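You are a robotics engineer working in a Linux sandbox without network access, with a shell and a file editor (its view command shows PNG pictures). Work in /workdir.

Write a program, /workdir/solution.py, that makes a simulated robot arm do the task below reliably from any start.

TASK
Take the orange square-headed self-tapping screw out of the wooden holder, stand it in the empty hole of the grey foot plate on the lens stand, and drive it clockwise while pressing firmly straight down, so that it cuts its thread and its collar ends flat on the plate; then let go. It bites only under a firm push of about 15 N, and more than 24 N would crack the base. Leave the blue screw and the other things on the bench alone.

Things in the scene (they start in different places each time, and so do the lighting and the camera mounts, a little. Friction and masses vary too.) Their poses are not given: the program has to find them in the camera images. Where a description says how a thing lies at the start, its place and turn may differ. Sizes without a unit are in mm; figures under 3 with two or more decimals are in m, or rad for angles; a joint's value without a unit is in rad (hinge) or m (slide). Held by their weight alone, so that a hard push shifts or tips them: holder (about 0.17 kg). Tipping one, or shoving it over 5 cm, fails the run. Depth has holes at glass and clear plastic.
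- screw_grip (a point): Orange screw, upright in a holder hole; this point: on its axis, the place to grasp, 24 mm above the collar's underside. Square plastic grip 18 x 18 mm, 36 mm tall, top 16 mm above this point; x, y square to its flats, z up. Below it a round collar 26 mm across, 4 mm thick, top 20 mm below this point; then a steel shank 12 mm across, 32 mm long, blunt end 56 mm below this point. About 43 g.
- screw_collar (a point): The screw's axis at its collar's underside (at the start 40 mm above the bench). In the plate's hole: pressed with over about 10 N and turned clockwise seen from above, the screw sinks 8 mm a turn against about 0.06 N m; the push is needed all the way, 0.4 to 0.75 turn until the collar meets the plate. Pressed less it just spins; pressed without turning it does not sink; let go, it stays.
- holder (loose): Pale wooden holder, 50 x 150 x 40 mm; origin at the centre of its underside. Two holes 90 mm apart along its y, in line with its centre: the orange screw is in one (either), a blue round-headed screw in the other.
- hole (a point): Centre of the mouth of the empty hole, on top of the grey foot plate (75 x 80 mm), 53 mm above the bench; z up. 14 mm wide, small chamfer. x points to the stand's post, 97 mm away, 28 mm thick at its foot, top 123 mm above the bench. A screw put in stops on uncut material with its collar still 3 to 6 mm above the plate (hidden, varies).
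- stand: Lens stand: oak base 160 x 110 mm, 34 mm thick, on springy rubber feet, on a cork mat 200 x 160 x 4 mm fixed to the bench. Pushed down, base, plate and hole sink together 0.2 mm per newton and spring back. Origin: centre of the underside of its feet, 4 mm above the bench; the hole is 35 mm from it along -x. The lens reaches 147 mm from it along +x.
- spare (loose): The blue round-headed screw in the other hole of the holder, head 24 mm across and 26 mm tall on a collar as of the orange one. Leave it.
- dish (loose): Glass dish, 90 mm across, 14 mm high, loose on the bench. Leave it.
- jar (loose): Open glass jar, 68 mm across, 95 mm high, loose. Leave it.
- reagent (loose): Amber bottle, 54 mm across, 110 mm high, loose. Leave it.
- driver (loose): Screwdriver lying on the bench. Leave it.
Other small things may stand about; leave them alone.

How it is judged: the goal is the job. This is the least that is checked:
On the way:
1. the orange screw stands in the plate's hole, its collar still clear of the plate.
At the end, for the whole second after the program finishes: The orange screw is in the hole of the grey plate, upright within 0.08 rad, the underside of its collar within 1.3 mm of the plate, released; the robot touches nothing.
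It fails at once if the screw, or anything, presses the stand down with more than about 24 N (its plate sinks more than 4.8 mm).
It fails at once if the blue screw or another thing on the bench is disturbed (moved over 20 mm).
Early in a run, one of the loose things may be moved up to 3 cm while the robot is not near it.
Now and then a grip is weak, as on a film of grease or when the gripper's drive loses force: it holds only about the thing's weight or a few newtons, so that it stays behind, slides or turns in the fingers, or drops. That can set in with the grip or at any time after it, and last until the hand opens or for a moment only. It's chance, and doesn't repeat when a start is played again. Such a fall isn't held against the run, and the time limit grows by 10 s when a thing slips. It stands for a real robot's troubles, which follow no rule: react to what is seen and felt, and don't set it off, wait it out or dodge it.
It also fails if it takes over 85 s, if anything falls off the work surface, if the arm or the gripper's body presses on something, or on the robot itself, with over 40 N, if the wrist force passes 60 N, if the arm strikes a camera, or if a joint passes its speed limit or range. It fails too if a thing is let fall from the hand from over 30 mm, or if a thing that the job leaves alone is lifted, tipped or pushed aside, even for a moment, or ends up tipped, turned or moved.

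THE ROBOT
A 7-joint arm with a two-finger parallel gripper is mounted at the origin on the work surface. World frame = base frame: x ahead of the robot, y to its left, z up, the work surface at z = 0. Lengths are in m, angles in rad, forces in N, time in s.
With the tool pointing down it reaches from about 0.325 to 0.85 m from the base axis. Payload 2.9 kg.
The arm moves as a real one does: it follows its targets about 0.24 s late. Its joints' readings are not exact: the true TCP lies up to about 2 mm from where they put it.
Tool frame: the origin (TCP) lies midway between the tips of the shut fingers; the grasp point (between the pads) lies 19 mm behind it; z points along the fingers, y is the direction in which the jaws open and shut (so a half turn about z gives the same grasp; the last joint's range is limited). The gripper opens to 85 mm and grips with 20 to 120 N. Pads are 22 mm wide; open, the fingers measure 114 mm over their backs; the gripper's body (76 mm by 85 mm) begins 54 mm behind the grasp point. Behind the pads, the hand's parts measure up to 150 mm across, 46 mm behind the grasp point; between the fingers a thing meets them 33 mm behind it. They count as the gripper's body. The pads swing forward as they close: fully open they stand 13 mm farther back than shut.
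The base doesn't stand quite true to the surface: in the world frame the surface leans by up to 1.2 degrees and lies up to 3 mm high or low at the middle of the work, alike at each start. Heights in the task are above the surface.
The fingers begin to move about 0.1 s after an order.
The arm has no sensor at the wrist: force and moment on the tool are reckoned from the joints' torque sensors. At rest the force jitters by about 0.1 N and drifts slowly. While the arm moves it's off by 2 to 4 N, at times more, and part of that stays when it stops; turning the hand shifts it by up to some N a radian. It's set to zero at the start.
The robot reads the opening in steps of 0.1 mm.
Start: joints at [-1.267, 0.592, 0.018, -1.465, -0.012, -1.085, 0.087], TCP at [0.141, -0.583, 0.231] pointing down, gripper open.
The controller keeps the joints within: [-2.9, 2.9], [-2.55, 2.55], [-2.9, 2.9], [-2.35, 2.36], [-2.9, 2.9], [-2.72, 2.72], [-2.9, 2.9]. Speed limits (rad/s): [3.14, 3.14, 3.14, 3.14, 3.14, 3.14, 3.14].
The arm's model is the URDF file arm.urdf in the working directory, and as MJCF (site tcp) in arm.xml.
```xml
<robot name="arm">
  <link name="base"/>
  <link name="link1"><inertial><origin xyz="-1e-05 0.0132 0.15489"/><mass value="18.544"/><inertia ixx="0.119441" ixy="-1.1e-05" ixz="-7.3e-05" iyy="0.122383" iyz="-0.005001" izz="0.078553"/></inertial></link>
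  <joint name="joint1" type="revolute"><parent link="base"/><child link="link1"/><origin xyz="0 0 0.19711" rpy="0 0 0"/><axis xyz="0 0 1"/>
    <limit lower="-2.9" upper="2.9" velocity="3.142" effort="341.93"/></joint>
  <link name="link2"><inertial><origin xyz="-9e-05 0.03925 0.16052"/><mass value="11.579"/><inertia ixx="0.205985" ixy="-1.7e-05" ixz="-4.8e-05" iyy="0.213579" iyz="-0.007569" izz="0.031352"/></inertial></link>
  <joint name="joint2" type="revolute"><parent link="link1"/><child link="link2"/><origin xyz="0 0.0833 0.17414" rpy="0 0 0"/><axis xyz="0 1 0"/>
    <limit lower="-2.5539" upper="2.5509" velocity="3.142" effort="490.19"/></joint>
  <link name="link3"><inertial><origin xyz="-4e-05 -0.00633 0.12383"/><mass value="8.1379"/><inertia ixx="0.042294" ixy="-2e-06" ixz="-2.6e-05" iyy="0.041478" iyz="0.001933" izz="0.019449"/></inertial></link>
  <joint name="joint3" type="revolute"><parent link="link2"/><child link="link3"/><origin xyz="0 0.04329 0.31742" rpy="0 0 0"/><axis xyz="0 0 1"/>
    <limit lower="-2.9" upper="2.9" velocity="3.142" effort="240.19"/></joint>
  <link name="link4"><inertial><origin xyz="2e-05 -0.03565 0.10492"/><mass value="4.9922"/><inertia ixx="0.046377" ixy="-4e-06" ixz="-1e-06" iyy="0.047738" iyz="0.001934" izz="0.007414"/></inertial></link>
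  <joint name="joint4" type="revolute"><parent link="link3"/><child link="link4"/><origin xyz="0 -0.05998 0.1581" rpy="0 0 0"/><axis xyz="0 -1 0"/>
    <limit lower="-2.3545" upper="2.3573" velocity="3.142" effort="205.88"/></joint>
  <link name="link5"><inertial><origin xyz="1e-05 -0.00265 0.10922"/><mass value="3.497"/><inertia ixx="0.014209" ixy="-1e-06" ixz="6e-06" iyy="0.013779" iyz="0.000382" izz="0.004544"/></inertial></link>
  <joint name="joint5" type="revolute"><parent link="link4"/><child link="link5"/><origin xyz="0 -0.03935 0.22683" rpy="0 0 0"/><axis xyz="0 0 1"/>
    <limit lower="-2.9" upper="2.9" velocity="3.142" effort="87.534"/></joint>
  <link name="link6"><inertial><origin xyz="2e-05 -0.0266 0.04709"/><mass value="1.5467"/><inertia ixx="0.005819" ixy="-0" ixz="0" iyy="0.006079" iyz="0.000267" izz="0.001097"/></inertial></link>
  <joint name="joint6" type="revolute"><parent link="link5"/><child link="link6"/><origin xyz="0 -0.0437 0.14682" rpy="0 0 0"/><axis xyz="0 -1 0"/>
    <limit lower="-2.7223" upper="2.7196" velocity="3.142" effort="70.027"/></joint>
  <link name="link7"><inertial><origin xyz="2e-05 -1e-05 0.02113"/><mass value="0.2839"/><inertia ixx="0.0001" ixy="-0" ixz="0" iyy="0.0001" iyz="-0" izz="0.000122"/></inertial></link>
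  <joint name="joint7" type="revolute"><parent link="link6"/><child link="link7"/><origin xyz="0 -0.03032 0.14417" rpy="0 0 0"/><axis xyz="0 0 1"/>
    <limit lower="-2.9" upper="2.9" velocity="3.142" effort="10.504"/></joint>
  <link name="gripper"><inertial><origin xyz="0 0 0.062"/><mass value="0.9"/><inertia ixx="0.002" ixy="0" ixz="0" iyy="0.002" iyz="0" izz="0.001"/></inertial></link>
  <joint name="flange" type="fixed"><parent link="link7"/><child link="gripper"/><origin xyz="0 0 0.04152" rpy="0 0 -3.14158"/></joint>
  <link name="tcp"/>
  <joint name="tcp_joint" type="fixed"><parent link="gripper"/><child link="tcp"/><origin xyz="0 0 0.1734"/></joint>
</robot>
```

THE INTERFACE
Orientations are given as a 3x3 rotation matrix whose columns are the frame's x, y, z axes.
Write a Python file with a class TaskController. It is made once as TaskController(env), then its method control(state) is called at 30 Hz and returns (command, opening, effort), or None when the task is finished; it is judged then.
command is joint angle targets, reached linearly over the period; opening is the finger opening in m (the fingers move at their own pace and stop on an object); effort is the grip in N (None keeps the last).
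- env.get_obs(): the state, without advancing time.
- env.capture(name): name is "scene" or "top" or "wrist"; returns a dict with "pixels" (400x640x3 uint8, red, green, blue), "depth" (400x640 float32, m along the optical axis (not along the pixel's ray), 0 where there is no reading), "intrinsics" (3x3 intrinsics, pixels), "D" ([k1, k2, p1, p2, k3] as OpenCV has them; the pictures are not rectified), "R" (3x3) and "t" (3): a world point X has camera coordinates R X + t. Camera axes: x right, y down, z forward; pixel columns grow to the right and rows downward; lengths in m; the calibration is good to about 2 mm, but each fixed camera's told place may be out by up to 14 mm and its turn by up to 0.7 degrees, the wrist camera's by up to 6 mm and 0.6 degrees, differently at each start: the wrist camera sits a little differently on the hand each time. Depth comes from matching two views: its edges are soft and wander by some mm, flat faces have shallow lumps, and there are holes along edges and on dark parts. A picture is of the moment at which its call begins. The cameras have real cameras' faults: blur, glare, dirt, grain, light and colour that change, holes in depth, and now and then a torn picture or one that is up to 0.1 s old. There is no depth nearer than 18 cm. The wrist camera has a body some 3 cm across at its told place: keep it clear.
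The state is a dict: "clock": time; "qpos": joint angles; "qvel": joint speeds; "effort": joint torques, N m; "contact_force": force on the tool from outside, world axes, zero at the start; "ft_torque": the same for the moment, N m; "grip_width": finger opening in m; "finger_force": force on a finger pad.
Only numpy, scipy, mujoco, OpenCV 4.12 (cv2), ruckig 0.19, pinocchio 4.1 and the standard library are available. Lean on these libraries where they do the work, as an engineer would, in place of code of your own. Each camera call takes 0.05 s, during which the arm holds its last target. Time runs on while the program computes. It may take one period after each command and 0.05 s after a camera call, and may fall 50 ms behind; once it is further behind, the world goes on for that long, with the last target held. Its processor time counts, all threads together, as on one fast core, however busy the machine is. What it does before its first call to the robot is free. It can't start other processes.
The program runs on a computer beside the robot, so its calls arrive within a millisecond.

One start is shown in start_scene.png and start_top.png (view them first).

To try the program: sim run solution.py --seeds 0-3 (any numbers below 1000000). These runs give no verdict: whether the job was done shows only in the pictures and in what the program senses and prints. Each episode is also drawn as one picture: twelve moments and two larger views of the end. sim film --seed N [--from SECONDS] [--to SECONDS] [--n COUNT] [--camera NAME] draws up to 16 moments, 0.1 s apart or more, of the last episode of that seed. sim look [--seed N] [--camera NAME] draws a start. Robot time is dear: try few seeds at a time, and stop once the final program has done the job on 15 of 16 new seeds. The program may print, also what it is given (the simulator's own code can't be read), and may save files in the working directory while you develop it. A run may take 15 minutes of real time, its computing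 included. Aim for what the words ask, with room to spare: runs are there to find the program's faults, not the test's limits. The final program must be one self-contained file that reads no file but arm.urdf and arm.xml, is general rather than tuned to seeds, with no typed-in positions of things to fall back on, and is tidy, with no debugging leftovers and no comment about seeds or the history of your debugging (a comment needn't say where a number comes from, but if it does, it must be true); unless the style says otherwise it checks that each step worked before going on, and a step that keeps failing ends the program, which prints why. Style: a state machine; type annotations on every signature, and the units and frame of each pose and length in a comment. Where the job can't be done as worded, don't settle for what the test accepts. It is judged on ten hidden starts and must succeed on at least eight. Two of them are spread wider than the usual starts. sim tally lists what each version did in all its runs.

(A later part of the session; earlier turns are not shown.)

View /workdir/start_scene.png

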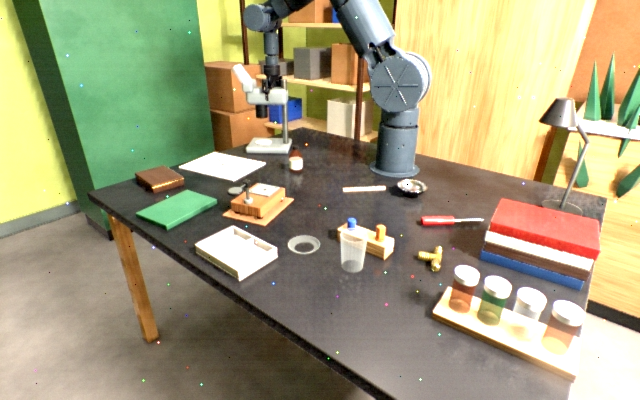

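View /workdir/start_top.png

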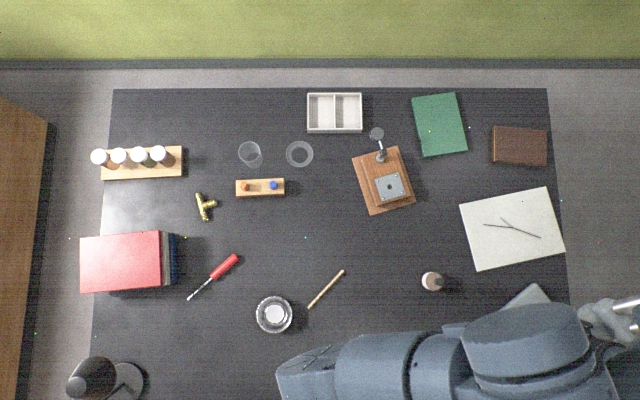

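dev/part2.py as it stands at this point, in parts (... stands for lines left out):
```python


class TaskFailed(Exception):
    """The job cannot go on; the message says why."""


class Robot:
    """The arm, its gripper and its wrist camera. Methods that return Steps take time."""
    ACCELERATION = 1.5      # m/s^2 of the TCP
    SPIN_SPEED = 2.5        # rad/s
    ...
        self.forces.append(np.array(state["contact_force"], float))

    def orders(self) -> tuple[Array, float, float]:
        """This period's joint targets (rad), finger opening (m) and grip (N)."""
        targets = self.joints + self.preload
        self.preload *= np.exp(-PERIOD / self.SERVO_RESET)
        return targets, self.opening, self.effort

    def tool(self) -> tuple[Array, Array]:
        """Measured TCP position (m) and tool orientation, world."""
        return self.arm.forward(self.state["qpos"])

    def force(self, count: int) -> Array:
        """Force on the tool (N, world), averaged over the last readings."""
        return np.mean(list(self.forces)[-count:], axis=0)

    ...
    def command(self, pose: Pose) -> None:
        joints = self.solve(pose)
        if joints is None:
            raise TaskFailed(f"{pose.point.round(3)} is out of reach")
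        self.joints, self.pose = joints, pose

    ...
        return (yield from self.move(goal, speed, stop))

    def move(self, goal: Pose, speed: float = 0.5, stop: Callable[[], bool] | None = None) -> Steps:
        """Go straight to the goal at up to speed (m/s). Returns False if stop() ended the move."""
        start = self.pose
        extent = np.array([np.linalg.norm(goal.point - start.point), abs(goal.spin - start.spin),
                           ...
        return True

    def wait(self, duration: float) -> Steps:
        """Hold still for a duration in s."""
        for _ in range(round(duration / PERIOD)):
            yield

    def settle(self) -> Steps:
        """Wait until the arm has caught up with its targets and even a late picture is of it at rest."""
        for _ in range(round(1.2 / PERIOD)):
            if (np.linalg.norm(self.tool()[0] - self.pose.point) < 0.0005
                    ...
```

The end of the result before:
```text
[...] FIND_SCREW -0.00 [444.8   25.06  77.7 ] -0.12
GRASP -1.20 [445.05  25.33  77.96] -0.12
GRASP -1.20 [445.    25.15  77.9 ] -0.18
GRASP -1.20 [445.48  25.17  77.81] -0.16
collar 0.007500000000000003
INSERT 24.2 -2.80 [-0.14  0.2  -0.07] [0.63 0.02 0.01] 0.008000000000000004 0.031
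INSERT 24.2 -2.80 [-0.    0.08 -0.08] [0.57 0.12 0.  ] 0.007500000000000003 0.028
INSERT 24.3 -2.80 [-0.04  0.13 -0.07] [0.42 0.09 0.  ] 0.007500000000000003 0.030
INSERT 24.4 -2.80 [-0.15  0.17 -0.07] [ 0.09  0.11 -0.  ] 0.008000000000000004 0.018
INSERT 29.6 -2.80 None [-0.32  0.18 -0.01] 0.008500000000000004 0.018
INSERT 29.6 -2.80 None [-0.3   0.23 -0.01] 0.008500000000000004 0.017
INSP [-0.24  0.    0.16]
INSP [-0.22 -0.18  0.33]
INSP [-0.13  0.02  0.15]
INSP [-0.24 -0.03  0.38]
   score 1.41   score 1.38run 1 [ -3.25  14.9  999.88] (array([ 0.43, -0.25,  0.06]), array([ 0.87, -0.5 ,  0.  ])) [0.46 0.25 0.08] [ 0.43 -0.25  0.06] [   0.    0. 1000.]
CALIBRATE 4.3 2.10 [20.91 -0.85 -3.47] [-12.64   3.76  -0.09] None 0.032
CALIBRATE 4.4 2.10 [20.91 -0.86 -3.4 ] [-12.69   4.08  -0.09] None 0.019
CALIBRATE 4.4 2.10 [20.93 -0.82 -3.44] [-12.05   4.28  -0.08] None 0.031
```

```bash
cd /workdir/dev; cat > t10.py <<'E'
import os,pickle,time,sys; os.chdir('/workdir')
from part1 import *
arm=Arm();rows=[]
for n in sys.argv[1:]:
    d=pickle.load(open(f'data/r_{n}.pkl','rb'));H=d['hole'];up=d['up'];row=[]
    cal=[c for c in d['pics'] if c['tag']=='CALIBRATE'];ins=[c for c in d['pics'] if c['tag']=='INSPECT']
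    for c,h,sc in ((cal[2],0,.00025),(cal[-1],0,.00025),(ins[-1],0,.00025),(ins[-1],.04,.00025)):
        p,R=arm.forward(c['st']['qpos']);v=View(c,p+R@d['eye'],R@d['frame'])
        g=Plane(up,H@up).at(np.dstack(np.mgrid[-200:200,-200:200])*sc+(H+h*up)[:2],h)
        a=np.clip(v.sample(v.colour,g),0,255).astype('u1')[...,::-1].copy()
        cv2.circle(a,(200,200),28 if h==0 else 51,(0,255,0),1)
        for k in (50,200,350):cv2.line(a,(k,0),(k,399),(255,255,0),1) if k!=200 else 0;cv2.line(a,(0,k),(399,k),(255,255,0),1) if k!=200 else 0
        row.append(a)
    rows.append(np.hstack(row))
cv2.imwrite('/tmp/a.png',np.vstack(rows))
E
python3 t10.py 2 3 4
```

View /tmp/a.png

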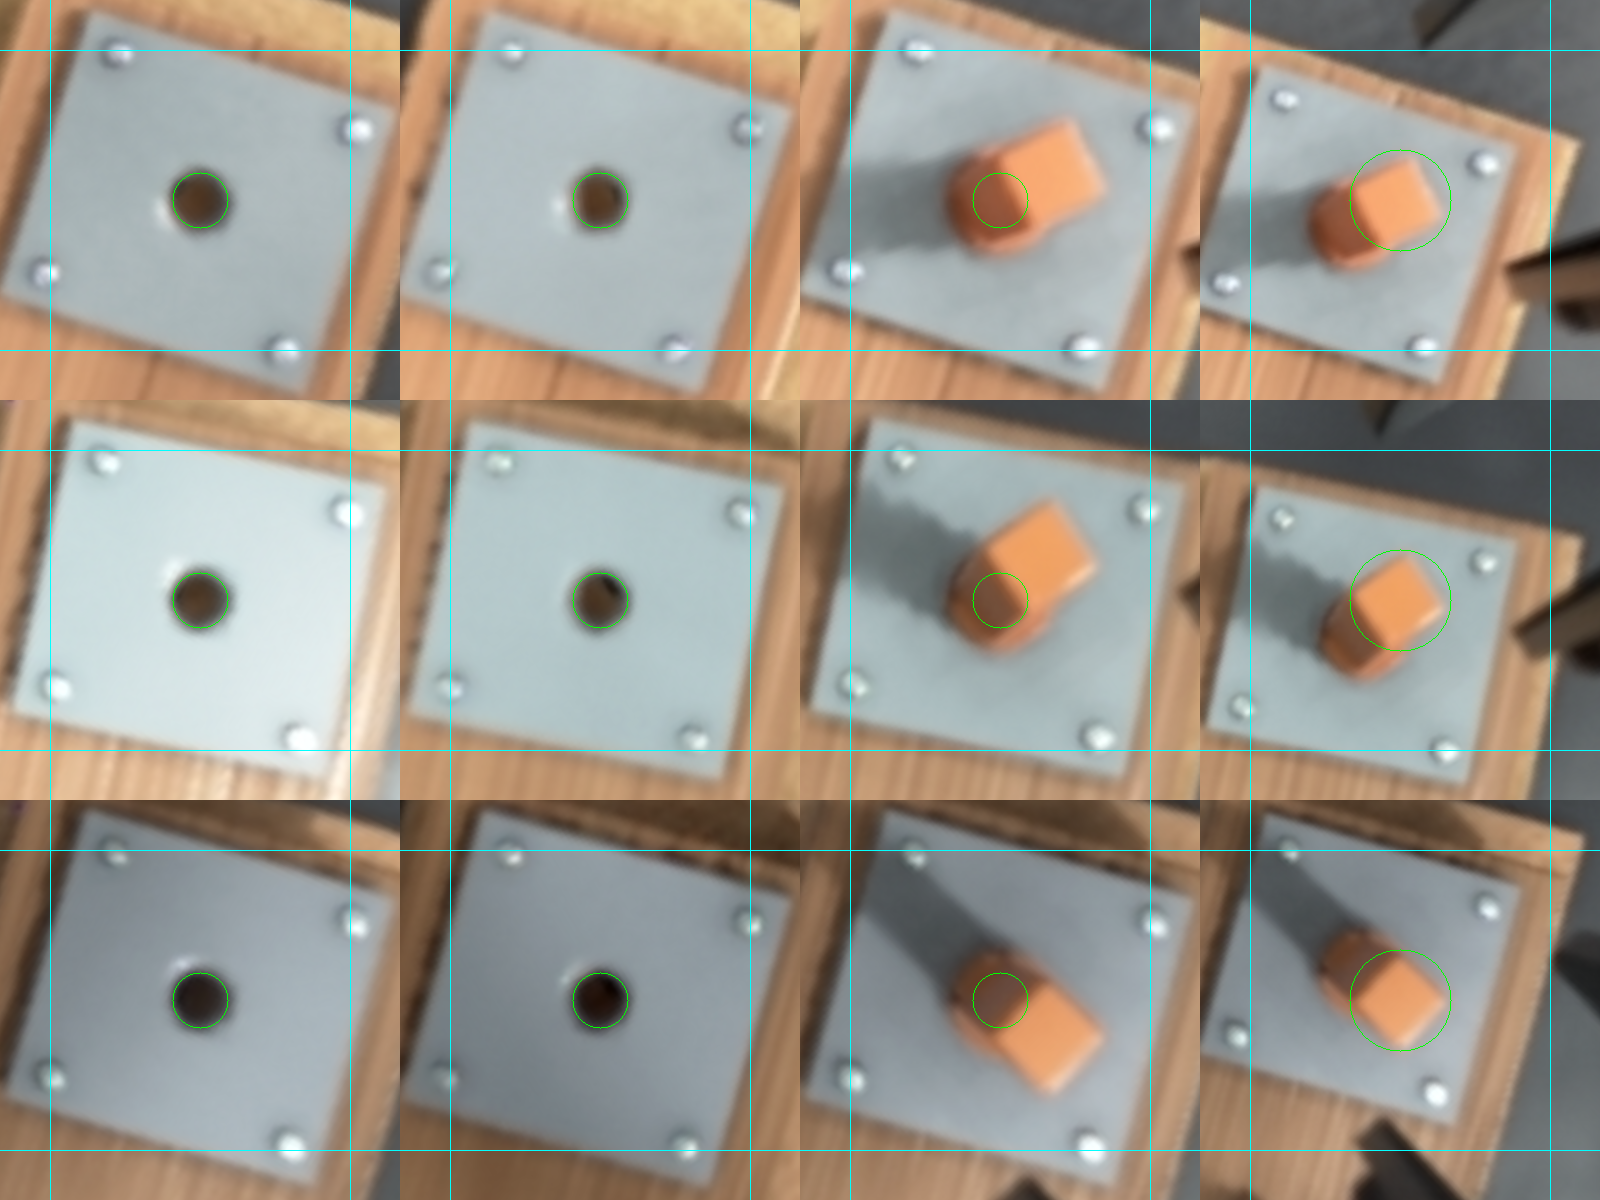

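```bash
cd /workdir/dev; python3 - <<'E'
s=open('part1.py').read()
# obstacles
a=s.index("    def clearance(self"); b=s.index("def find_stand(")
s=s[:a]+'''    def near(self, centre: Array, inner: float, outer: float) -> Array:
        """The points (m, world) between two distances (m) from centre (m, world) in x, y."""
        distance = np.linalg.norm(self.points[:, :2] - centre[:2], axis=1)
        return self.points[(distance >= inner) & (distance < outer)]

    def along(self, start: Array, end: Array, width: float) -> Array:
        """The points (m, world) within width (m) in x, y of the line between two world points (m)."""
        line, offset = (end - start)[:2], self.points[:, :2] - start[:2]
        share = np.clip(offset @ line / (line @ line + 1e-9), 0, 1)
        return self.points[np.linalg.norm(offset - np.outer(share, line), axis=1) < width]


'''+s[b:]
s=s.replace('''def find_collar_in_hand(''','''@dataclass(frozen=True)
class Lying:
    """The screw lying on its side."""
    collar: Array   # m, world: on its axis at the collar's underside
    frame: Array    # orientation, world: z from the collar to the grip, x and y square to the flats
    support: float  # m over the bench: what it lies on

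    def distance(self, points: Array) -> Array:
        """Distances (m) of world points (m) from the screw's surface, negative inside."""
        x, y, z = ((points - self.collar) @ self.frame).T
        radius = np.hypot(x, y)
        return np.min([np.maximum(across, np.abs(z - (low + high) / 2) - (high - low) / 2)
                       for across, low, high in ((np.maximum(np.abs(x), np.abs(y)) - GRIP_SIDE / 2, 0, GRIP_TOP),
                                                 (radius - COLLAR_RADIUS, 0, COLLAR_TOP),
                                                 (radius - SHANK_RADIUS, -SHANK_LENGTH, 0))], axis=0)


def fit_lying(view: View, blob: Array) -> tuple[float, Lying]:
    """Fit the screw's shape round a mask of pixels thought to show its grip. Also returns the
    area (m^2) of depth that the fit explains, less what it leaves unexplained of the mask."""
    orange = view.points[blob].astype(float)
    middle = orange.mean(axis=0)
    support = float(np.percentile(view.heights[view.around(middle, 0.03)], 25))
    points = view.points[view.around(middle, 0.07) & (view.heights > support + 0.004)].astype(float)
    some = points[::1 + len(points) // 1200]
    long_way = np.linalg.svd((orange - middle)[:, :2], full_matrices=False)[2][0]

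    def screw_of(x: Array) -> Lying:
        return Lying(x[:3], Rotation.from_euler("ZYZ", x[3:]).as_matrix(), support)

    fits = []
    for sign in (1, -1):
        for roll in (0.0, np.pi / 4):
            collar = view.bench.at(middle[:2] - 0.019 * sign * long_way, support + COLLAR_RADIUS)
            x = np.append(collar, [np.arctan2(*(sign * long_way)[::-1]), 1.4, roll])
            for scale in (0.002, 0.0008):
                fit = least_squares(lambda x: screw_of(x).distance(some), x, loss="arctan", f_scale=scale,
                                    x_scale=[0.001] * 3 + [0.04] * 3, max_nfev=15)
                x = fit.x
            fits.append(fit)
    screw = screw_of(min(fits, key=lambda fit: fit.cost).x)
    count = np.sum(np.abs(screw.distance(points)) < 0.0015) - 2 * np.sum(np.abs(screw.distance(orange)) > 0.003)
    return float(count * (np.median(view.depth[blob]) / view.intrinsics[0, 0]) ** 2), screw


def find_lying(view: View, known: Array, redness: float) -> Lying | None:
    """The lying screw: something of about the given redness and of the screw's shape that is
    not among the world points (m) known from before."""
    shades = view.redness()
    mask = (view.heights > 0.009) & (view.heights < 0.1) & (shades > 0.6 * redness) & (shades < 2 * redness)
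    mask[mask] = cKDTree(known).query(view.points[mask], distance_upper_bound=0.008)[0] > 0.008
    labels, count = ndimage.label(ndimage.binary_opening(mask, np.ones((2, 2))))
    areas = ndimage.sum((view.depth / view.intrinsics[0, 0]) ** 2, labels, np.arange(1, count + 1))
    misses = np.abs(np.log(areas / (GRIP_SIDE * GRIP_TOP)))
    for index in np.argsort(misses)[:4]:
        if misses[index] < 1.3:
            area, screw = fit_lying(view, labels == index + 1)
            if area > GRIP_SIDE * GRIP_TOP and abs(screw.frame[2, 2]) < 0.7:
                return screw
    return None


def find_collar_in_hand(''')
s=s.replace('''    height: float   # m over the bench
''','''    height: float   # m over the bench
    redness: float  # of the top face, as View.redness has it
''')
s=s.replace("tops.append((np.median(warmth[face]), view.points[face], np.median(view.heights[face])))","tops.append(face)")
s=s.replace('''    _, face, height = max(tops, key=lambda top: top[0])
    middle = view.bench.at(face.mean(axis=0).astype(float), height)''','''    face = max(tops, key=lambda top: np.median(warmth[top]))
    height = float(np.median(view.heights[face]))
    middle = view.bench.at(view.points[face].mean(axis=0).astype(float), height)''')
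s=s.replace("float(fit.x[2]), float(height))","float(fit.x[2]), height,\n                float(np.median(view.redness()[face])))")
s=s.replace("np.median(warmth[face]) > 0.08","np.median(warmth[face]) > 0.02")
s=s.replace('''        return replace(self, point=self.point + offset)
''','''        return replace(self, point=self.point + offset)

    def towards(self, goal: Pose, share: float) -> Pose:
        """The pose this share (0 to 1) of the straight way to the goal."""
        return Pose(self.point + share * (goal.point - self.point),
                    unit(self.axis + share * (goal.axis - self.axis)),
                    self.spin + share * (goal.spin - self.spin))
''')
open('part1.py','w').write(s)
E
cat > part2.py <<'E'


# ------------------------------------------------------------------------------ motion

Steps = Generator[None, None, Any]      # yields once per period and may return a result


class TaskFailed(Exception):
    """The job cannot go on; the message says why."""


class Robot:
    """The arm, its gripper and its wrist camera. Methods that return Steps take time."""
    ACCELERATION = 1.5      # m/s^2 of the TCP
    JOINT_SPEED = 2.5       # rad/s
    TILT_SPEED = 0.8        # rad/s of the tool axis
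    TRACE_STEPS = 8         # poses checked on each leg of a path
    # The servos of joints 1 to 6, as identified from their torques.
    FRICTION = np.array([22.0, 43.0, 14.5, 16.0, 5.8, 6.8])             # N m
    SERVO_GAIN = np.array([4500, 7000, 3300, 3000, 1200, 1000.0])       # N m/rad
    SERVO_RESET = 0.24      # s, integral time
    # Bounds on the partly open hand and the wrist; m, tool frame. Columns: distance behind the
    # TCP, half thickness along x, half width along y.
    OUTLINE = np.array([(0.0, 0.011, 0.028), (0.02, 0.011, 0.032), (0.04, 0.016, 0.042),
                        (0.065, 0.022, 0.068), (0.075, 0.039, 0.068), (0.11, 0.039, 0.068),
                        (0.13, 0.045, 0.045), (0.2, 0.05, 0.05), (0.26, 0.09, 0.09)])
    HAND_LENGTH = 0.44      # m from the TCP to the back of the wrist

    def __init__(self, env: Any, arm: Arm) -> None:
        self.env, self.arm = env, arm
        self.state = env.get_obs()
        self.joints = np.array(self.state["qpos"], float)   # rad, commanded
        point, frame = arm.forward(self.joints)
        self.pose = Pose(point, frame[:, 2], self.joints[6])    # commanded
        self.preload = np.zeros(7)      # rad, added to the targets to take up friction
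        self.opening = 0.085    # m, commanded
        self.effort = 50.0      # N, commanded
        self.forces: deque[Array] = deque(maxlen=6)     # N, world, the latest readings
        shot = env.capture("wrist")
        self.mount = Mount(frame.T @ (-shot["R"].T @ shot["t"] - point), frame.T @ shot["R"].T)

    def sense(self, state: dict[str, Any]) -> None:
        self.state = state
        self.forces.append(np.array(state["contact_force"], float))

    def orders(self) -> tuple[Array, float, float]:
        """This period's joint targets (rad), finger opening (m) and grip (N)."""
        targets = self.joints + self.preload
        self.preload *= np.exp(-PERIOD / self.SERVO_RESET)
        return targets, self.opening, self.effort

    def tool(self) -> tuple[Array, Array]:
        """Measured TCP position (m) and tool orientation, world."""
        return self.arm.forward(self.state["qpos"])

    def force(self, count: int) -> Array:
        """Force on the tool (N, world), averaged over the last readings."""
        return np.mean(list(self.forces)[-count:], axis=0)

    def look(self) -> View:
        shot = self.env.capture("wrist")
        point, frame = self.tool()
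        return View(shot, point + frame @ self.mount.eye, frame @ self.mount.frame)

    def trace(self, *goals: Pose) -> Array | None:
        """Rows of joint angles (rad) along straight legs from here through the goals; None if
        the way leaves the arm's reach or comes near the straight wrist, where it is singular."""
        rows, start = [self.joints], self.pose
        for goal in goals:
            for step in range(1, self.TRACE_STEPS + 1):
                joints = self.arm.inverse(start.towards(goal, step / self.TRACE_STEPS), rows[-1])
                if joints is None or joints[5] > -0.15:
                    return None
                rows.append(joints)
            start = goal
        return np.array(rows)

    def frame_at(self, *goals: Pose) -> Array | None:
        """Tool orientation (world) after going through the goals; None if they are out of reach."""
        rows = self.trace(*goals)
        return None if rows is None else self.arm.forward(rows[-1])[1]

    def clearance(self, point: Array, frame: Array, things: Array) -> float:
        """Least distance (m) of the world points `things` (m) from the hand and its camera, with
        the TCP at point (m, world) and the tool so oriented (world); negative if they overlap."""
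        local = (things - point) @ frame
        behind = -local[:, 2]
        half_x, half_y = (np.interp(behind, self.OUTLINE[:, 0], self.OUTLINE[:, i]) for i in (1, 2))
        hand = np.max([np.abs(local[:, 0]) - half_x, np.abs(local[:, 1]) - half_y,
                       -behind, behind - self.HAND_LENGTH], axis=0)
        camera = np.linalg.norm(local - self.mount.eye, axis=1) - 0.03
        return float(np.minimum(hand, camera).min(initial=np.inf))

    def command(self, pose: Pose) -> None:
        joints = self.arm.inverse(pose, self.joints)
        if joints is None:
            raise TaskFailed(f"{pose.point.round(3)} is out of reach")
        self.joints, self.pose = joints, pose

    def move(self, goal: Pose, speed: float = 0.5, stop: Callable[[], bool] | None = None) -> Steps:
        """Go straight to the goal at up to speed (m/s). Returns False if stop() ended the move."""
        start, rows = self.pose, self.trace(goal)
        if rows is None:
            raise TaskFailed(f"{goal.point.round(3)} is out of reach")
        extent = 1e-3 + np.array([np.linalg.norm(goal.point - start.point), np.linalg.norm(goal.axis - start.axis),
                                  np.abs(np.diff(rows, axis=0)).max() * self.TRACE_STEPS])
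        request, profile = ruckig.InputParameter(1), ruckig.Trajectory(1)
        request.target_position = [1.0]
        request.max_velocity = [np.min([speed, self.TILT_SPEED, self.JOINT_SPEED] / extent)]
        request.max_acceleration = [np.min([self.ACCELERATION, 2.5, 9.0] / extent)]
        request.max_jerk = [8 * request.max_acceleration[0]]
        ruckig.Ruckig(1).calculate(request, profile)
        for tick in range(1, int(profile.duration / PERIOD) + 2):
            self.command(start.towards(goal, profile.at_time(min(tick * PERIOD, profile.duration))[0][0]))
            yield
            if stop is not None and stop():
                return False
        return True

    def glide(self, goal: Pose, speed: float, stop: Callable[[], bool] | None = None) -> Steps:
        """As move, for a start from rest that has to keep close to its line. Each joint is first
        loaded almost to its breakaway torque, or those that reverse would start late."""
        way = goal.point - self.pose.point
        ahead = self.arm.inverse(self.pose.shifted(0.02 * way / (np.linalg.norm(way) + 1e-9)), self.joints)
        if ahead is not None:
            travel = (ahead - self.joints)[:6]
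            load = (self.state["effort"] - self.arm.gravity(self.state["qpos"]))[:6]
            missing = np.maximum(0.9 * self.FRICTION - load * np.sign(travel), 0) * np.sign(travel)
            self.preload[:6] = np.where(np.abs(travel) > 3e-4, missing / self.SERVO_GAIN, 0)
        return (yield from self.move(goal, speed, stop))

    def wait(self, duration: float) -> Steps:
        """Hold still for a duration in s."""
        for _ in range(round(duration / PERIOD)):
            yield

    def settle(self) -> Steps:
        """Wait until the arm has caught up with its targets and even a late picture is of it at rest."""
        for _ in range(round(1.2 / PERIOD)):
            if (np.linalg.norm(self.tool()[0] - self.pose.point) < 0.0005
                    and abs(self.state["qpos"][6] - self.pose.spin) < 0.008):
                break
            yield
        yield from self.wait(0.13)

    def set_fingers(self, opening: float) -> Steps:
        """Order an opening (m) and wait until the fingers have stopped."""
        self.opening = opening
        yield from self.wait(0.2)
        widths: deque[float] = deque(maxlen=5)
        for _ in range(round(1.5 / PERIOD)):
            widths.append(self.state["grip_width"])
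            if len(widths) == widths.maxlen and np.ptp(widths) < 0.00025:
                break
            yield

    def close_fingers(self) -> Steps:
        """Shut on the screw's grip, slowly over the last millimetres."""
        for opening in np.linspace(GRIP_SIDE + 0.009, GRIP_SIDE - 0.004, 12):
            self.opening = float(opening)
            yield
        yield from self.set_fingers(0.0)

    def holds_screw(self) -> bool:
        return abs(self.state["grip_width"] - GRIP_SIDE) < 0.010

    def grips_firmly(self) -> bool:
        return self.holds_screw() and self.state["finger_force"] > 0.5 * self.effort

    def grips_flats(self) -> bool:
        return self.grips_firmly() and abs(self.state["grip_width"] - GRIP_SIDE) < 0.002
E
cat > part3.py <<'E'


# ------------------------------------------------------------------------------ the task

PREGRASP_OPENING = 0.040    # m
GRASP_REACH = 0.006     # m from the TCP down to the collar's underside: tips just over the collar
VIEW_DISTANCE = 0.055   # m from the TCP down to the screw's top, far enough for depth
HOVER = 0.040           # m from the screw's blunt end down to the hole before it is put in
SAFE_HEIGHT = 0.150     # m from the bench to the TCP, over everything in the work area
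OVERVIEW = np.array([0.5, 0.0, 0.42])   # m, world: a TCP place from which the work area is in view
SPIN_LIMIT = 2.8        # rad either way
TOUCH = 5.0             # N of push that counts as contact
PUSH = 16.5             # N while driving
PUSH_LIMIT = 21.5       # N at which driving is broken off
PUSH_GAIN = 0.0004      # m/s of feed per N of push missing
TURN_SPEED = 0.7        # rad/s while driving
FINAL_TURN = 1.1        # rad turned after the collar is reckoned to be almost down
SEATED_GAP = 0.0006     # m measured between collar and plate that is taken for none
MAX_VISITS = 5          # to any one state


class State(Enum):
    SURVEY = auto()         # find the stand and the holder roughly
    CALIBRATE = auto()      # sight the hole from several sides, which also places the wrist camera
    FIND_SCREW = auto()     # measure the screw in the holder
    GRASP = auto()          # take the upright screw by its flats
    LIFT = auto()           # draw it out of the holder
    CARRY = auto()          # bring it over the hole
    INSERT = auto()         # lower it onto the uncut material
    DRIVE = auto()          # press and turn
    RELEASE = auto()        # let go and draw back
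    INSPECT = auto()        # measure the gap under the collar
    SEARCH = auto()         # look for a screw that has been lost
    PICK_UP = auto()        # take a lying screw with the hand aslant
    DONE = auto()


@dataclass(frozen=True)
class Hold:
    """How the screw sits in the fingers, and how the hand will stand it in the hole."""
    tip: Array      # m, tool frame: the screw's blunt end
    route: tuple[Pose, ...]     # poses from over the hole down to the hover
    aslant: bool    # whether the screw is at an angle to the fingers


class TaskController:
    """Each state is a method that takes some periods and returns the next state."""

    def __init__(self, env: Any) -> None:
        self.env = env
        self.robot = Robot(env, Arm())
        self.up = np.array([0.0, 0.0, 1.0])     # the bench's normal, world
        self.plan: PlanView | None = None
        self.obstacles: Obstacles
        self.hole: Array        # m, world: centre of the hole's mouth
        self.to_post: Array     # unit vector, world: from the hole to the post
        self.holder_top: Array  # m, world: where the screw's top is when it is in the holder
        self.head: Head | None = None   # the upright screw, as last seen
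        self.lying: Lying       # the fallen screw, as last seen
        self.hold: Hold
        self.in_plate = False   # whether the screw stands in the plate's hole
        self.gap = np.inf       # m under the collar at the last inspection
        self.driven_home = False    # whether the last drive ran to its end
        self.tare = np.zeros(3)     # N, world: the force reading out of contact
        self.steps = self.run()

    def control(self, state: dict[str, Any]) -> tuple[Array, float, float] | None:
        self.robot.sense(state)
        try:
            next(self.steps)
        except StopIteration:
            return None
        return self.robot.orders()

    def run(self) -> Steps:
        state, visits = State.SURVEY, Counter()
        try:
            while state is not State.DONE:
                visits[state] += 1
                if visits[state] > MAX_VISITS:
                    raise TaskFailed(f"no success after {MAX_VISITS} tries")
                self.report(state.name)
                state = yield from getattr(self, state.name.lower())()
            self.report("the screw is seated and released")
        except TaskFailed as failure:
            self.report(f"giving up in {state.name}: {failure}")

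    def report(self, message: str) -> None:
        print(f"{self.robot.state['clock']:5.1f} s  {message}")

    # -------------------------------------------------------------------------- moving

    def height(self, points: Array) -> Array:
        """Height (m) of world points (m) over the bench."""
        return (points - self.hole) @ self.up + PLATE_HEIGHT

    def upright(self, point: Array, spin: float) -> Pose:
        """The hand square to the bench with its TCP at point (m, world) and this spin (rad)."""
        return Pose(point, -self.up, spin)

    def raised(self, pose: Pose, height: float) -> Pose:
        """The pose lifted, if need be, until its TCP is at this height (m)."""
        return pose.shifted(max(0.0, height - self.height(pose.point)) * self.up)

    def lookout(self, over: Array, height: float, spin: float) -> Pose:
        """The upright hand at a height (m) and spin (rad), as nearly over a world point (m) as
        it comfortably reaches."""
        radius = np.linalg.norm(over[:2])
        point = over * np.clip(radius, 0.38, 0.78) / radius
        return self.upright(point + (height - self.height(point)) * self.up, spin)

    def travel(self, goal: Pose) -> Steps:
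        """Take the empty hand to the goal, over everything on the bench, and let it settle."""
        robot = self.robot
        if np.linalg.norm((goal.point - robot.pose.point)[:2]) > 0.04:
            for pose in (robot.pose, goal):
                if self.height(pose.point) < SAFE_HEIGHT - 0.005:
                    yield from robot.move(self.raised(pose, SAFE_HEIGHT))
        yield from robot.move(goal)
        yield from robot.settle()

    def push(self) -> float:
        """How hard (N) the tool presses down."""
        return float((self.robot.force(3) - self.tare) @ self.up)

    def reach_for(self, goal: Pose) -> Steps:
        """Bring the open fingers along their axis round the screw. False if they meet something."""
        robot = self.robot
        self.tare = robot.force(4)
        for pose, speed, way in ((goal.shifted(-0.04 * goal.axis), 0.15, robot.glide), (goal, 0.05, robot.move)):
            if not (yield from way(pose, speed, stop=lambda: self.push() > 2 * TOUCH)):
                self.report("the fingers met something on the way down")
                robot.command(replace(robot.pose, point=robot.tool()[0] - 0.01 * goal.axis))
                return False
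        yield from robot.settle()
        self.tare = robot.force(4)
        return True

    def lower(self, goal: Pose, speed: float) -> Steps:
        """Take the held screw down to the goal at speed (m/s). False, halted, if it meets
        resistance or shifts the fingers."""
        robot, width = self.robot, self.robot.state["grip_width"]
        if (yield from robot.move(goal, speed, stop=lambda: self.push() > TOUCH
                                  or abs(robot.state["grip_width"] - width) > 0.003)):
            return True
        lead = (robot.tool()[0] - robot.pose.point) @ self.up
        robot.command(robot.pose.shifted(max(0.0, lead - 0.0015) * self.up))
        return False

    # -------------------------------------------------------------------------- looking

    def sight_head(self, guess: Array, radius: float) -> Steps:
        """The upright screw near the guess for its top (m, world), averaged over three pictures
        that agree; None if it is not within radius (m)."""
        level, heads = float(self.height(guess)), []
        for attempt in range(7):
            head = find_head(self.robot.look(), guess, radius, (level - 0.007, level + 0.007))
            yield
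            heads += [head] if head else []
            if attempt == 2 and not heads:
                return None
            agreed = [other for other in heads if np.linalg.norm(other.centre - heads[-1].centre) < 0.0015]
            if len(agreed) == 3:
                return replace(head, centre=np.mean([one.centre for one in agreed], axis=0),
                               yaw=float(np.angle(sum(np.exp(4j * one.yaw) for one in agreed))) / 4,
                               height=float(np.mean([one.height for one in agreed])))
        return None

    def sight_hole(self, radius: float) -> Steps:
        """The hole (m, world) within radius (m) of where it is expected, from two pictures that
        agree, and the last of them; None if it is not seen."""
        earlier = None
        for _ in range(5):
            view = self.robot.look()
            hole = find_hole(view, self.hole, radius)
            yield
            if hole is not None and earlier is not None and np.linalg.norm(hole - earlier) < 0.0004:
                return (hole + earlier) / 2, view
            earlier = hole
        return None

    def sight_slide(self) -> Steps:
        """How far (m) the screw has surely slid down in the fingers. Only a screw in line with
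        them is measured."""
        if self.hold.aslant:
            return 0.0
        readings = []
        for _ in range(2):
            readings.append(find_collar_in_hand(self.robot.look(), *self.robot.tool()))
            yield
        seen = [reading for reading in readings if reading is not None]
        return max(0.0, min(seen, default=0.0) - GRASP_REACH - 0.003)

    def sight_lying(self) -> Steps:
        """The fallen screw once two pictures agree that it has come to rest; None if not seen."""
        earlier = None
        for attempt in range(12):
            screw = find_lying(self.robot.look(), self.obstacles.points, self.head.redness)
            yield
            if screw is None and earlier is None and attempt > 0:
                return None
            if screw and earlier and np.linalg.norm(screw.collar - earlier.collar) < 0.0015:
                return screw
            earlier = screw
        return None

    # -------------------------------------------------------------------------- planning

    def hold_for(self, tip: Array, axis: Array, spin: float, aslant: bool) -> tuple[Hold, Array] | None:
        """The hold for a screw whose blunt end is at tip (m, tool frame) and is upright with this
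        tool axis (world) and spin (rad), and the tool's orientation (world) at the hole."""
        high = self.upright(self.hole + 0.14 * self.up, spin)
        frame = self.robot.frame_at(high, replace(high, axis=axis), Pose(self.hole + 0.02 * self.up, axis, spin))
        if frame is None:
            return None
        hover = Pose(self.hole + HOVER * self.up - frame @ tip, axis, spin)
        route = (high, replace(hover, point=hover.point + 0.05 * self.up), hover) if aslant else (hover,)
        return Hold(tip, route, aslant), frame

    def spin_for(self, approach: tuple[Pose, ...], tool_x: Array) -> float | None:
        """The spin (rad) that points tool x along a world direction at the end of an approach."""
        frame = self.robot.frame_at(*approach)
        if frame is None:
            return None
        return wrap(approach[-1].spin + np.arctan2(tool_x @ frame[:, 1], tool_x @ frame[:, 0]), 2 * np.pi)

    def grasp_spin(self) -> float:
        """The spin (rad) that puts the pads on two flats: in the plate the one that leaves the
        most to turn, elsewhere the one that keeps the hand clearest of other things."""
        point = self.head.centre - (GRIP_TOP - GRASP_REACH) * self.up
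        flat = np.array([np.cos(self.head.yaw), np.sin(self.head.yaw), 0.0])
        spin = self.spin_for((self.upright(point, 0.0),), flat)
        if spin is None:
            raise TaskFailed("the screw is out of reach")
        spins = wrap(spin, np.pi / 2) + np.arange(-2, 3) * np.pi / 2
        spins = spins[np.abs(spins) < SPIN_LIMIT - 0.05]
        if self.in_plate:
            return float(spins[0])
        things = self.obstacles.near(point, 0.035, 0.25)
        things = things[self.height(things) > HOLDER_HEIGHT + 0.01]

        def merit(spin: float) -> float:
            frame = self.robot.frame_at(self.upright(point, spin))
            return min(self.robot.clearance(point, frame, things), 0.03) - 0.001 * abs(spin + 0.8)

        return float(max(spins, key=merit))

    def plan_standing(self, tip: Array, shank: Array) -> tuple[float, Hold | None]:
        """The roomiest way to stand up a screw held aslant, and its clearance (m). Its blunt end
        (m) and the direction of its shank are given in the tool frame."""
        things = self.obstacles.near(self.hole, 0.045, 0.5)
        high = self.upright(self.hole + 0.14 * self.up, 0.0)
        best: tuple[float, Hold | None] = (-np.inf, None)
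        for heading in np.arange(12) * np.pi / 6:
            across = unit(np.cross(self.up, [np.cos(heading), np.sin(heading), 0]))
            frame = Rotation.align_vectors([-self.up, across], [shank, [0, 1, 0]])[0].as_matrix()
            room = min(self.robot.clearance(self.hole - (SHANK_LENGTH - 0.003) * self.up - frame @ tip, frame, things), 0.02)
            if room <= best[0]:
                continue
            low = Pose(self.hole + 0.02 * self.up, frame[:, 2], 0.0)
            spin = self.spin_for((high, replace(high, axis=low.axis), low), frame[:, 0])
            if spin is not None and abs(spin) < SPIN_LIMIT:
                planned = self.hold_for(tip, low.axis, spin, aslant=True)
                if planned is not None and self.robot.trace(*planned[0].route) is not None:
                    best = (room, planned[0])
        return best

    def plan_pick(self, screw: Lying, things: Array) -> tuple[Pose, Hold]:
        """A grasp of the lying screw, clear of the world points `things` (m), from which it can
        be stood up. The hand leans over the grip's end so that it need lean less at the hole."""
        shank = -screw.frame[:, 2]
        across = unit(np.cross(self.up, shank))
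        forward = np.cross(across, self.up)
        grip = screw.collar - 0.024 * shank
        options = []
        for lean in (0.6, 0.4, 0.2, 0.0):
            axis = np.sin(lean) * forward - np.cos(lean) * self.up
            spare = self.height(grip) - screw.support - 0.011 * np.sin(lean) - 0.005
            point = grip + min(0.010, spare / np.cos(lean)) * axis
            for side in (1, -1):
                frame = np.column_stack([np.cross(side * across, axis), side * across, axis])
                spin = self.spin_for((Pose(point - 0.13 * axis, axis, 0.0), Pose(point, axis, 0.0)), frame[:, 0])
                room = min(self.robot.clearance(point - back * axis, frame, things) for back in (0, 0.04, 0.08, 0.13))
                if spin is None or abs(spin) > SPIN_LIMIT or room < 0.002:
                    continue
                tip = (screw.collar + SHANK_LENGTH * shank - point) @ frame
                room_at_hole, hold = self.plan_standing(tip, shank @ frame)
                if room_at_hole > 0.004:
                    options.append((min(room, room_at_hole), Pose(point, axis, spin), hold))
                    if options[-1][0] > 0.012:
                        return options[-1][1:]
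        if not options:
            raise TaskFailed("the fallen screw lies where the hand cannot take it")
        return max(options, key=lambda option: option[0])[1:]

    # -------------------------------------------------------------------------- states

    def survey(self) -> Steps:
        """By the top camera; when that has not served, by the wrist camera from high up."""
        robot = self.robot
        if self.plan is None:
            shot = self.env.capture("top")
            view = View(shot, -shot["R"].T @ shot["t"], shot["R"].T)
            yield from robot.move(robot.pose.shifted(0.15 * self.up))
        else:
            yield from robot.move(self.upright(OVERVIEW, 0.0), speed=0.7)
            yield from robot.settle()
            view = robot.look()
        self.plan = PlanView(view)
        stand, screw = find_stand(self.plan), find_holder_screw(self.plan)
        if stand is None or screw is None:
            self.report(f"the {'stand' if stand is None else 'holder'} is not in sight")
            return State.SURVEY
        (self.hole, self.to_post), self.holder_top = stand, screw
        return State.CALIBRATE

    def calibrate(self) -> Steps:
        """Turning the hand shows the camera's error across the tool axis; tilting it, along."""
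        robot, rough, sightings = self.robot, self.hole, []
        sideways = unit(np.cross(self.up, self.hole))
        tilted = unit(0.36 * np.copysign(1, sideways @ self.to_post) * sideways - self.up)
        yield from robot.move(Pose(self.hole - 0.15 * tilted, tilted, 2.1), speed=0.7)
        for axis, spin, spread in ((tilted, 2.1, 5e-4), (-self.up, 2.1, 2e-4),
                                   (-self.up, 0.0, 2e-4), (-self.up, -2.1, 2e-4)):
            yield from robot.move(Pose(self.hole - 0.1 * axis, axis, spin))
            yield from robot.settle()
            seen = yield from self.sight_hole(0.045)
            if seen is None:
                self.report("the hole is not in sight")
                if not sightings:
                    return State.SURVEY
                continue
            self.hole, view = seen
            sightings.append(Sighting(*robot.tool(), (self.hole - view.eye) @ view.frame,
                                      view.bench.normal @ view.frame, spread))
        mount, hole, up, misfit = calibrate(robot.mount, sightings)
        if len(sightings) < 3 or misfit > 5:
            self.report("the sightings of the hole are too few or disagree")
            self.hole = rough
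            return State.CALIBRATE
        robot.mount, self.hole, self.up = mount, hole, up
        self.obstacles = Obstacles(self.plan, Plane(up, hole @ up - PLATE_HEIGHT), (hole - rough)[:2])
        self.holder_top = self.obstacles.bench.at(self.holder_top + hole - rough, HOLDER_HEIGHT + GRIP_TOP)
        return State.FIND_SCREW

    def find_screw(self) -> Steps:
        robot = self.robot
        robot.opening, self.in_plate = PREGRASP_OPENING, False
        yield from self.travel(self.lookout(self.holder_top, SAFE_HEIGHT, float(np.clip(robot.pose.spin, -1.6, 0))))
        head = yield from self.sight_head(self.holder_top, 0.125)
        if head is None:
            self.report("the screw is not in the holder")
            return State.SEARCH
        self.head, self.holder_top = head, head.centre
        return State.GRASP

    def grasp(self) -> Steps:
        robot, first, spin = self.robot, self.head, self.grasp_spin()
        yield from self.travel(self.upright(first.centre + VIEW_DISTANCE * self.up, spin))
        head = yield from self.sight_head(first.centre, 0.025)
        if head is None or np.linalg.norm(head.centre - first.centre) > 0.003:
            self.report("the screw is not where it was")
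            return State.INSPECT if self.in_plate else State.FIND_SCREW
        centre = (head.centre + first.centre) / 2
        spin = float(np.clip(spin - wrap(head.yaw - first.yaw, np.pi / 2) / 2, -SPIN_LIMIT, SPIN_LIMIT))
        if not (yield from self.reach_for(self.upright(centre - (GRIP_TOP - GRASP_REACH) * self.up, spin))):
            return State.RELEASE
        point, frame = robot.tool()
        tip = np.array([(centre - point) @ frame[:, 0], 0.0, GRASP_REACH + SHANK_LENGTH])
        planned = self.hold_for(tip, -self.up, -SPIN_LIMIT, aslant=False)
        if planned is None:
            raise TaskFailed("the hole is out of reach")
        self.hold = planned[0]
        yield from robot.close_fingers()
        if not robot.grips_flats():
            self.report("the grip is not firm")
            return State.RELEASE
        return State.DRIVE if self.in_plate else State.LIFT

    def lift(self) -> Steps:
        """The grip is checked while the holder still guides the shank, so a slip does no harm."""
        robot, start = self.robot, self.robot.pose
        yield from robot.glide(start.shifted(0.02 * self.up), 0.04)
        yield from robot.wait(0.4)
        slide = yield from self.sight_slide()
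        if slide < 0.003 and robot.grips_flats():
            if (yield from robot.move(start.shifted(0.04 * self.up), 0.06, stop=lambda: not robot.grips_flats())):
                return State.CARRY
        self.report("the grip does not hold")
        yield from robot.settle()
        if robot.holds_screw():
            self.tare = robot.force(4)
            yield from self.lower(start.shifted((slide + 0.003) * self.up), 0.02)
        return State.RELEASE

    def carry(self) -> Steps:
        robot, route = self.robot, self.hold.route
        below = self.height(self.obstacles.along(robot.pose.point, self.hole, 0.045)).max(initial=PLATE_HEIGHT)
        height = 0.19 if self.hold.aslant else min(below, GLASS_HEIGHT) + 0.03 + self.hold.tip[2]
        for pose in (self.raised(robot.pose, height), self.raised(route[0], height), *route):
            if not (yield from robot.move(pose, 0.35, stop=lambda: not robot.holds_screw())):
                self.report("the screw has left the fingers")
                return State.SEARCH
        yield from robot.settle()
        return State.INSERT

    def insert(self) -> Steps:
        """Lower the screw into the hole; where it stops on the rim, try again a little aside."""
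        robot = self.robot
        slide = yield from self.sight_slide()
        seen = yield from self.sight_hole(0.006)
        target = self.hole if seen is None else seen[0]
        centred = replace(robot.pose, point=target - robot.tool()[1] @ self.hold.tip + slide * self.up)
        ring = [0.0022 * np.array([np.cos(angle), np.sin(angle), 0]) for angle in np.array([0, 3, 1, 4, 2, 5]) * np.pi / 3]
        for aside in [np.zeros(3)] + ring:
            mouth = centred.shifted(aside)      # the pose with the blunt end at the hole's mouth
            yield from robot.glide(mouth.shifted((0.006 + slide / 3) * self.up), 0.06)
            yield from robot.settle()
            self.tare = robot.force(4)
            for depth, speed in ((0.006, 0.009), (0.022, 0.016), (SHANK_LENGTH + slide + 0.003, 0.008)):
                if not (yield from self.lower(mouth.shifted(-depth * self.up), speed)):
                    break
            if not robot.holds_screw():
                self.report("the screw has left the fingers")
                return State.SEARCH
            slid = yield from self.sight_slide()
            depth = (mouth.point - robot.tool()[0]) @ self.up + slid - slide
            if depth > 0.012:
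                self.in_plate = True
                if depth > 0.023 and slid < 0.003 and robot.grips_flats() and not self.hold.aslant:
                    return State.DRIVE
                self.report("the screw is in the hole but needs a new grip")
                return State.RELEASE
            self.report("the screw stands on the hole's rim")
            yield from robot.glide(mouth.shifted(0.010 * self.up), 0.04)
        raise TaskFailed("the screw does not enter the hole")

    def drive(self) -> Steps:
        """Press, then turn while feeding down at the thread's lead until the collar is down.
        The torque does not tell when that is, so it is reckoned from the height of the hand."""
        robot, start = self.robot, self.robot.pose

        def feed(turn: float, sink: float) -> bool:
            """One period's turn (rad) and expected sinking (m), corrected towards the wanted
            push; False if driving cannot go on."""
            speed = np.clip(PUSH_GAIN * (PUSH - self.push()), -0.002, 0.004)
            pose = robot.pose.shifted(-(speed * PERIOD + sink) * self.up)
            robot.command(replace(pose, spin=pose.spin + turn))
            return (self.push() < PUSH_LIMIT and robot.grips_flats() and robot.pose.spin < SPIN_LIMIT
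                    and (start.point - pose.point) @ self.up < 0.018)

        going = True
        while going and self.push() < PUSH - 1.5:
            going = feed(0.0, 0.0)
            yield
        gaps: deque[float] = deque(maxlen=8)    # m under the collar, allowing for the stand's give
        turn, last_spin = TURN_SPEED * PERIOD, np.inf
        while going and robot.pose.spin < last_spin:
            gaps.append((robot.tool()[0] - self.hole) @ self.up + self.push() / STAND_STIFFNESS - GRASP_REACH)
            if last_spin == np.inf and len(gaps) == gaps.maxlen and np.mean(gaps) < 0.0004:
                last_spin = robot.pose.spin + FINAL_TURN
            going = feed(turn, LEAD * turn * (1.0 if last_spin == np.inf else 0.3))
            yield
        self.driven_home = going or robot.pose.spin >= SPIN_LIMIT
        if not self.driven_home:
            self.report(f"driving stops at a push of {self.push():.0f} N and a grip of {robot.state['finger_force']:.0f} N")
        return State.RELEASE

    def release(self) -> Steps:
        robot = self.robot
        if self.push() > 2 * TOUCH:
            yield from robot.move(robot.pose.shifted(0.012 * self.up), 0.02, stop=lambda: self.push() < 2 * TOUCH)
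        yield from robot.set_fingers(PREGRASP_OPENING)
        yield from robot.glide(robot.pose.shifted(-(GRIP_TOP + VIEW_DISTANCE - GRASP_REACH) * robot.pose.axis), 0.15)
        return State.INSPECT if self.in_plate else State.FIND_SCREW

    def inspect(self) -> Steps:
        robot = self.robot
        top = self.hole + (GRIP_TOP + 0.002) * self.up
        yield from self.travel(self.upright(top + VIEW_DISTANCE * self.up, robot.pose.spin))
        head = yield from self.sight_head(top, 0.025)
        if head is None or np.linalg.norm((head.centre - top)[:2]) > 0.006:
            self.report("the screw is not in the plate's hole")
            return State.SEARCH
        view = robot.look()
        plate = view.heights[view.around(self.hole, 0.034) & ~view.around(self.hole, 0.018)]
        plate = plate[np.abs(plate - PLATE_HEIGHT) < 0.004]
        if len(plate) < 100:
            self.report("the plate is not in sight")
            return State.INSPECT
        gap = head.height - GRIP_TOP - float(np.median(plate))
        self.report(f"the collar is {gap * 1000:.1f} mm over the plate")
        sinks_no_further = self.driven_home and gap < 0.001 and self.gap - gap < 0.0003
        self.head, self.in_plate, self.gap = head, True, gap
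        return State.DONE if gap < SEATED_GAP or sinks_no_further else State.GRASP

    def search(self) -> Steps:
        """Look from higher up: where the hand is, then over the stand and over the holder."""
        robot = self.robot
        robot.opening, self.in_plate = PREGRASP_OPENING, False
        hole_top = self.hole + (GRIP_TOP + 0.002) * self.up
        for place, spin in ((robot.tool()[0], -1.6), (self.hole, 0.0), (self.holder_top, 1.6)):
            yield from robot.move(self.raised(robot.pose, SAFE_HEIGHT))
            yield from self.travel(self.lookout(place, 0.24, spin))
            view = robot.look()
            for top, radius, state in ((hole_top, 0.02, State.INSPECT), (self.holder_top, 0.2, State.FIND_SCREW)):
                head = find_head(view, top, radius, (self.height(top) - 0.007, self.height(top) + 0.007))
                if head is not None:
                    if state is State.FIND_SCREW:
                        self.holder_top = head.centre
                    return state
            screw = (yield from self.sight_lying()) if self.head else None
            if screw is not None:
                self.lying = screw
                return State.PICK_UP
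        self.report("the screw is nowhere in sight")
        return State.SEARCH

    def pick_up(self) -> Steps:
        robot = self.robot
        yield from self.travel(self.lookout(self.lying.collar, max(0.14, self.lying.support + 0.09), robot.pose.spin))
        screw = yield from self.sight_lying()
        if screw is None:
            self.report("the screw is not where it was")
            return State.SEARCH
        view = robot.look()
        fresh = view.points[view.around(screw.collar, 0.2) & (view.heights > screw.support + 0.008)]
        known = self.obstacles.near(screw.collar, 0.05, 0.5)
        goal, self.hold = self.plan_pick(screw, np.vstack([known, fresh[screw.distance(fresh) > 0.008]]))
        yield from robot.move(goal.shifted(-0.13 * goal.axis))
        yield from robot.settle()
        if (yield from self.reach_for(goal)):
            yield from robot.close_fingers()
            if robot.grips_firmly():
                yield from robot.glide(goal.shifted(0.02 * self.up), 0.05)
                return State.CARRY
            self.report("the grip is not firm")
            yield from robot.set_fingers(PREGRASP_OPENING)
        yield from robot.glide(goal.shifted(-0.13 * goal.axis), 0.15)
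        return State.PICK_UP
E
python3 - <<'E'
s=open('/workdir/dev/part1.py').read()
s=s.replace('''    def __init__(self, plan: PlanView, shift: Array) -> None:
        """shift (m, world) is what the plan view's positions were found to be out by."""
''','''    def __init__(self, plan: PlanView, bench: Plane, shift: Array) -> None:
        """shift (m, world x, y) is what the plan view's positions were found to be out by."""
        self.bench = bench
''').replace("xy = np.vstack([plan.xy[solid], glass])","xy = np.vstack([plan.xy[solid], glass]) + shift").replace('''self.points = shift + np.vstack([plan.bench.at(xy[tops > drop], tops[tops > drop] - drop)
                                         for drop in np.arange(0, tops.max(), self.STEP)])''','''self.points = np.vstack([bench.at(xy[tops > drop], tops[tops > drop] - drop)
                                 for drop in np.arange(0, tops.max(), self.STEP)])     # m, world''')
open('/workdir/dev/part1.py','w').write(s)
E
cat > drop_tail.py <<'E'

_L=TaskController
class TaskController(_L):
    dropped=False
    def carry(s):
        if s.dropped: return (yield from _L.carry(s))
        s.dropped=True;r=s.robot;rng=np.random.default_rng(int(s.hole[0]*1e5))
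        p=s.holder_top*.55+s.hole*.45
        yield from r.move(s.raised(r.pose,.15))
        ax=unit(-s.up+.15*np.array([*rng.normal(size=2),0]))
        lo=s.lookout(p,.15,-1.)
        yield from r.move(lo);yield from r.move(replace(s.lookout(p,.062,-1.),axis=ax),.2);yield from r.settle()
        yield from r.set_fingers(.06)
        return State.SEARCH
E
echo 'cat logged.py drop_tail.py > drop.py' >> build.sh; sh build.sh; cd ..; sim run dev/drop.py --seeds 11; sim run dev/drop.py --seeds 3
```

```text
seed 11: ran (22.62 s, 0.65 s of it while the program computed)
  peaks (forces smoothed over 0.04 s; joint_speed as a share of its limit): {'wrist_N': 3.07, 'joint_speed': 0.78}
  printed:
      0.1 s  SURVEY
      0.9 s  CALIBRATE
     10.4 s  FIND_SCREW
     12.9 s  GRASP
     18.1 s  LIFT
     19.8 s  CARRY
     21.3 s  giving up in CARRY: [0.464 0.026 0.061] is out of reach
    log 5
seed 11 drawn, picture: /workdir/pics/film_12_11.png
1 run
seed 3: stopped at 74.90 s: the program stopped with an error, or used up its computing time (74.9 s, 1.17 s of it while the program computed)
  peaks (forces smoothed over 0.04 s; joint_speed as a share of its limit): {'wrist_N': 19.14, 'joint_speed': 0.79}
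  printed:
    Traceback (most recent call last):
      File "/workdir/dev/drop.py", line 1230, in control
        _pk.dump(dict(log=s.log,pics=s.env.pics,eye=s.robot.mount.eye,frame=s.robot.mount.frame,hole=getattr(s,'hole',None),up=s.up),open(f'data/r_{n}.pkl','wb')); print('log',n)
        ~~~~~~~~^^^^^^^^^^^^^^^^^^^^^^^^^^^^^^^^^^^^^^^^^^^^^^^^^^^^^^^^^^^^^^^^^^^^^^^^^^^^^^^^^^^^^^^^^^^^^^^^^^^^^^^^^^^^^^^^^^^^^^^^^^^^^^^^^^^^^^^^^^^^^^^^^^
    OSError: [Errno 27] File too large
      0.1 s  SURVEY
      0.9 s  CALIBRATE
     11.5 s  FIND_SCREW
     13.8 s  GRASP
     19.5 s  LIFT
     21.3 s  CARRY
     25.5 s  SEARCH
     28.6 s  PICK_UP
     37.3 s  CARRY
     42.9 s  INSERT
     48.9 s  the screw is in the hole but needs a new grip
     48.9 s  RELEASE
     50.2 s  INSPECT
     54.2 s  the collar is 3.6 mm over the plate
     54.2 s  GRASP
     59.6 s  DRIVE
     65.6 s  RELEASE
     67.6 s  INSPECT
     69.8 s  the screw is not in the plate's hole
     69.8 s  SEARCH
     72.6 s  INSPECT
     74.8 s  the collar is 0.4 mm over the plate
     74.8 s  the screw is seated and released
seed 3 drawn, picture: /workdir/pics/film_13_3.png
1 run
```

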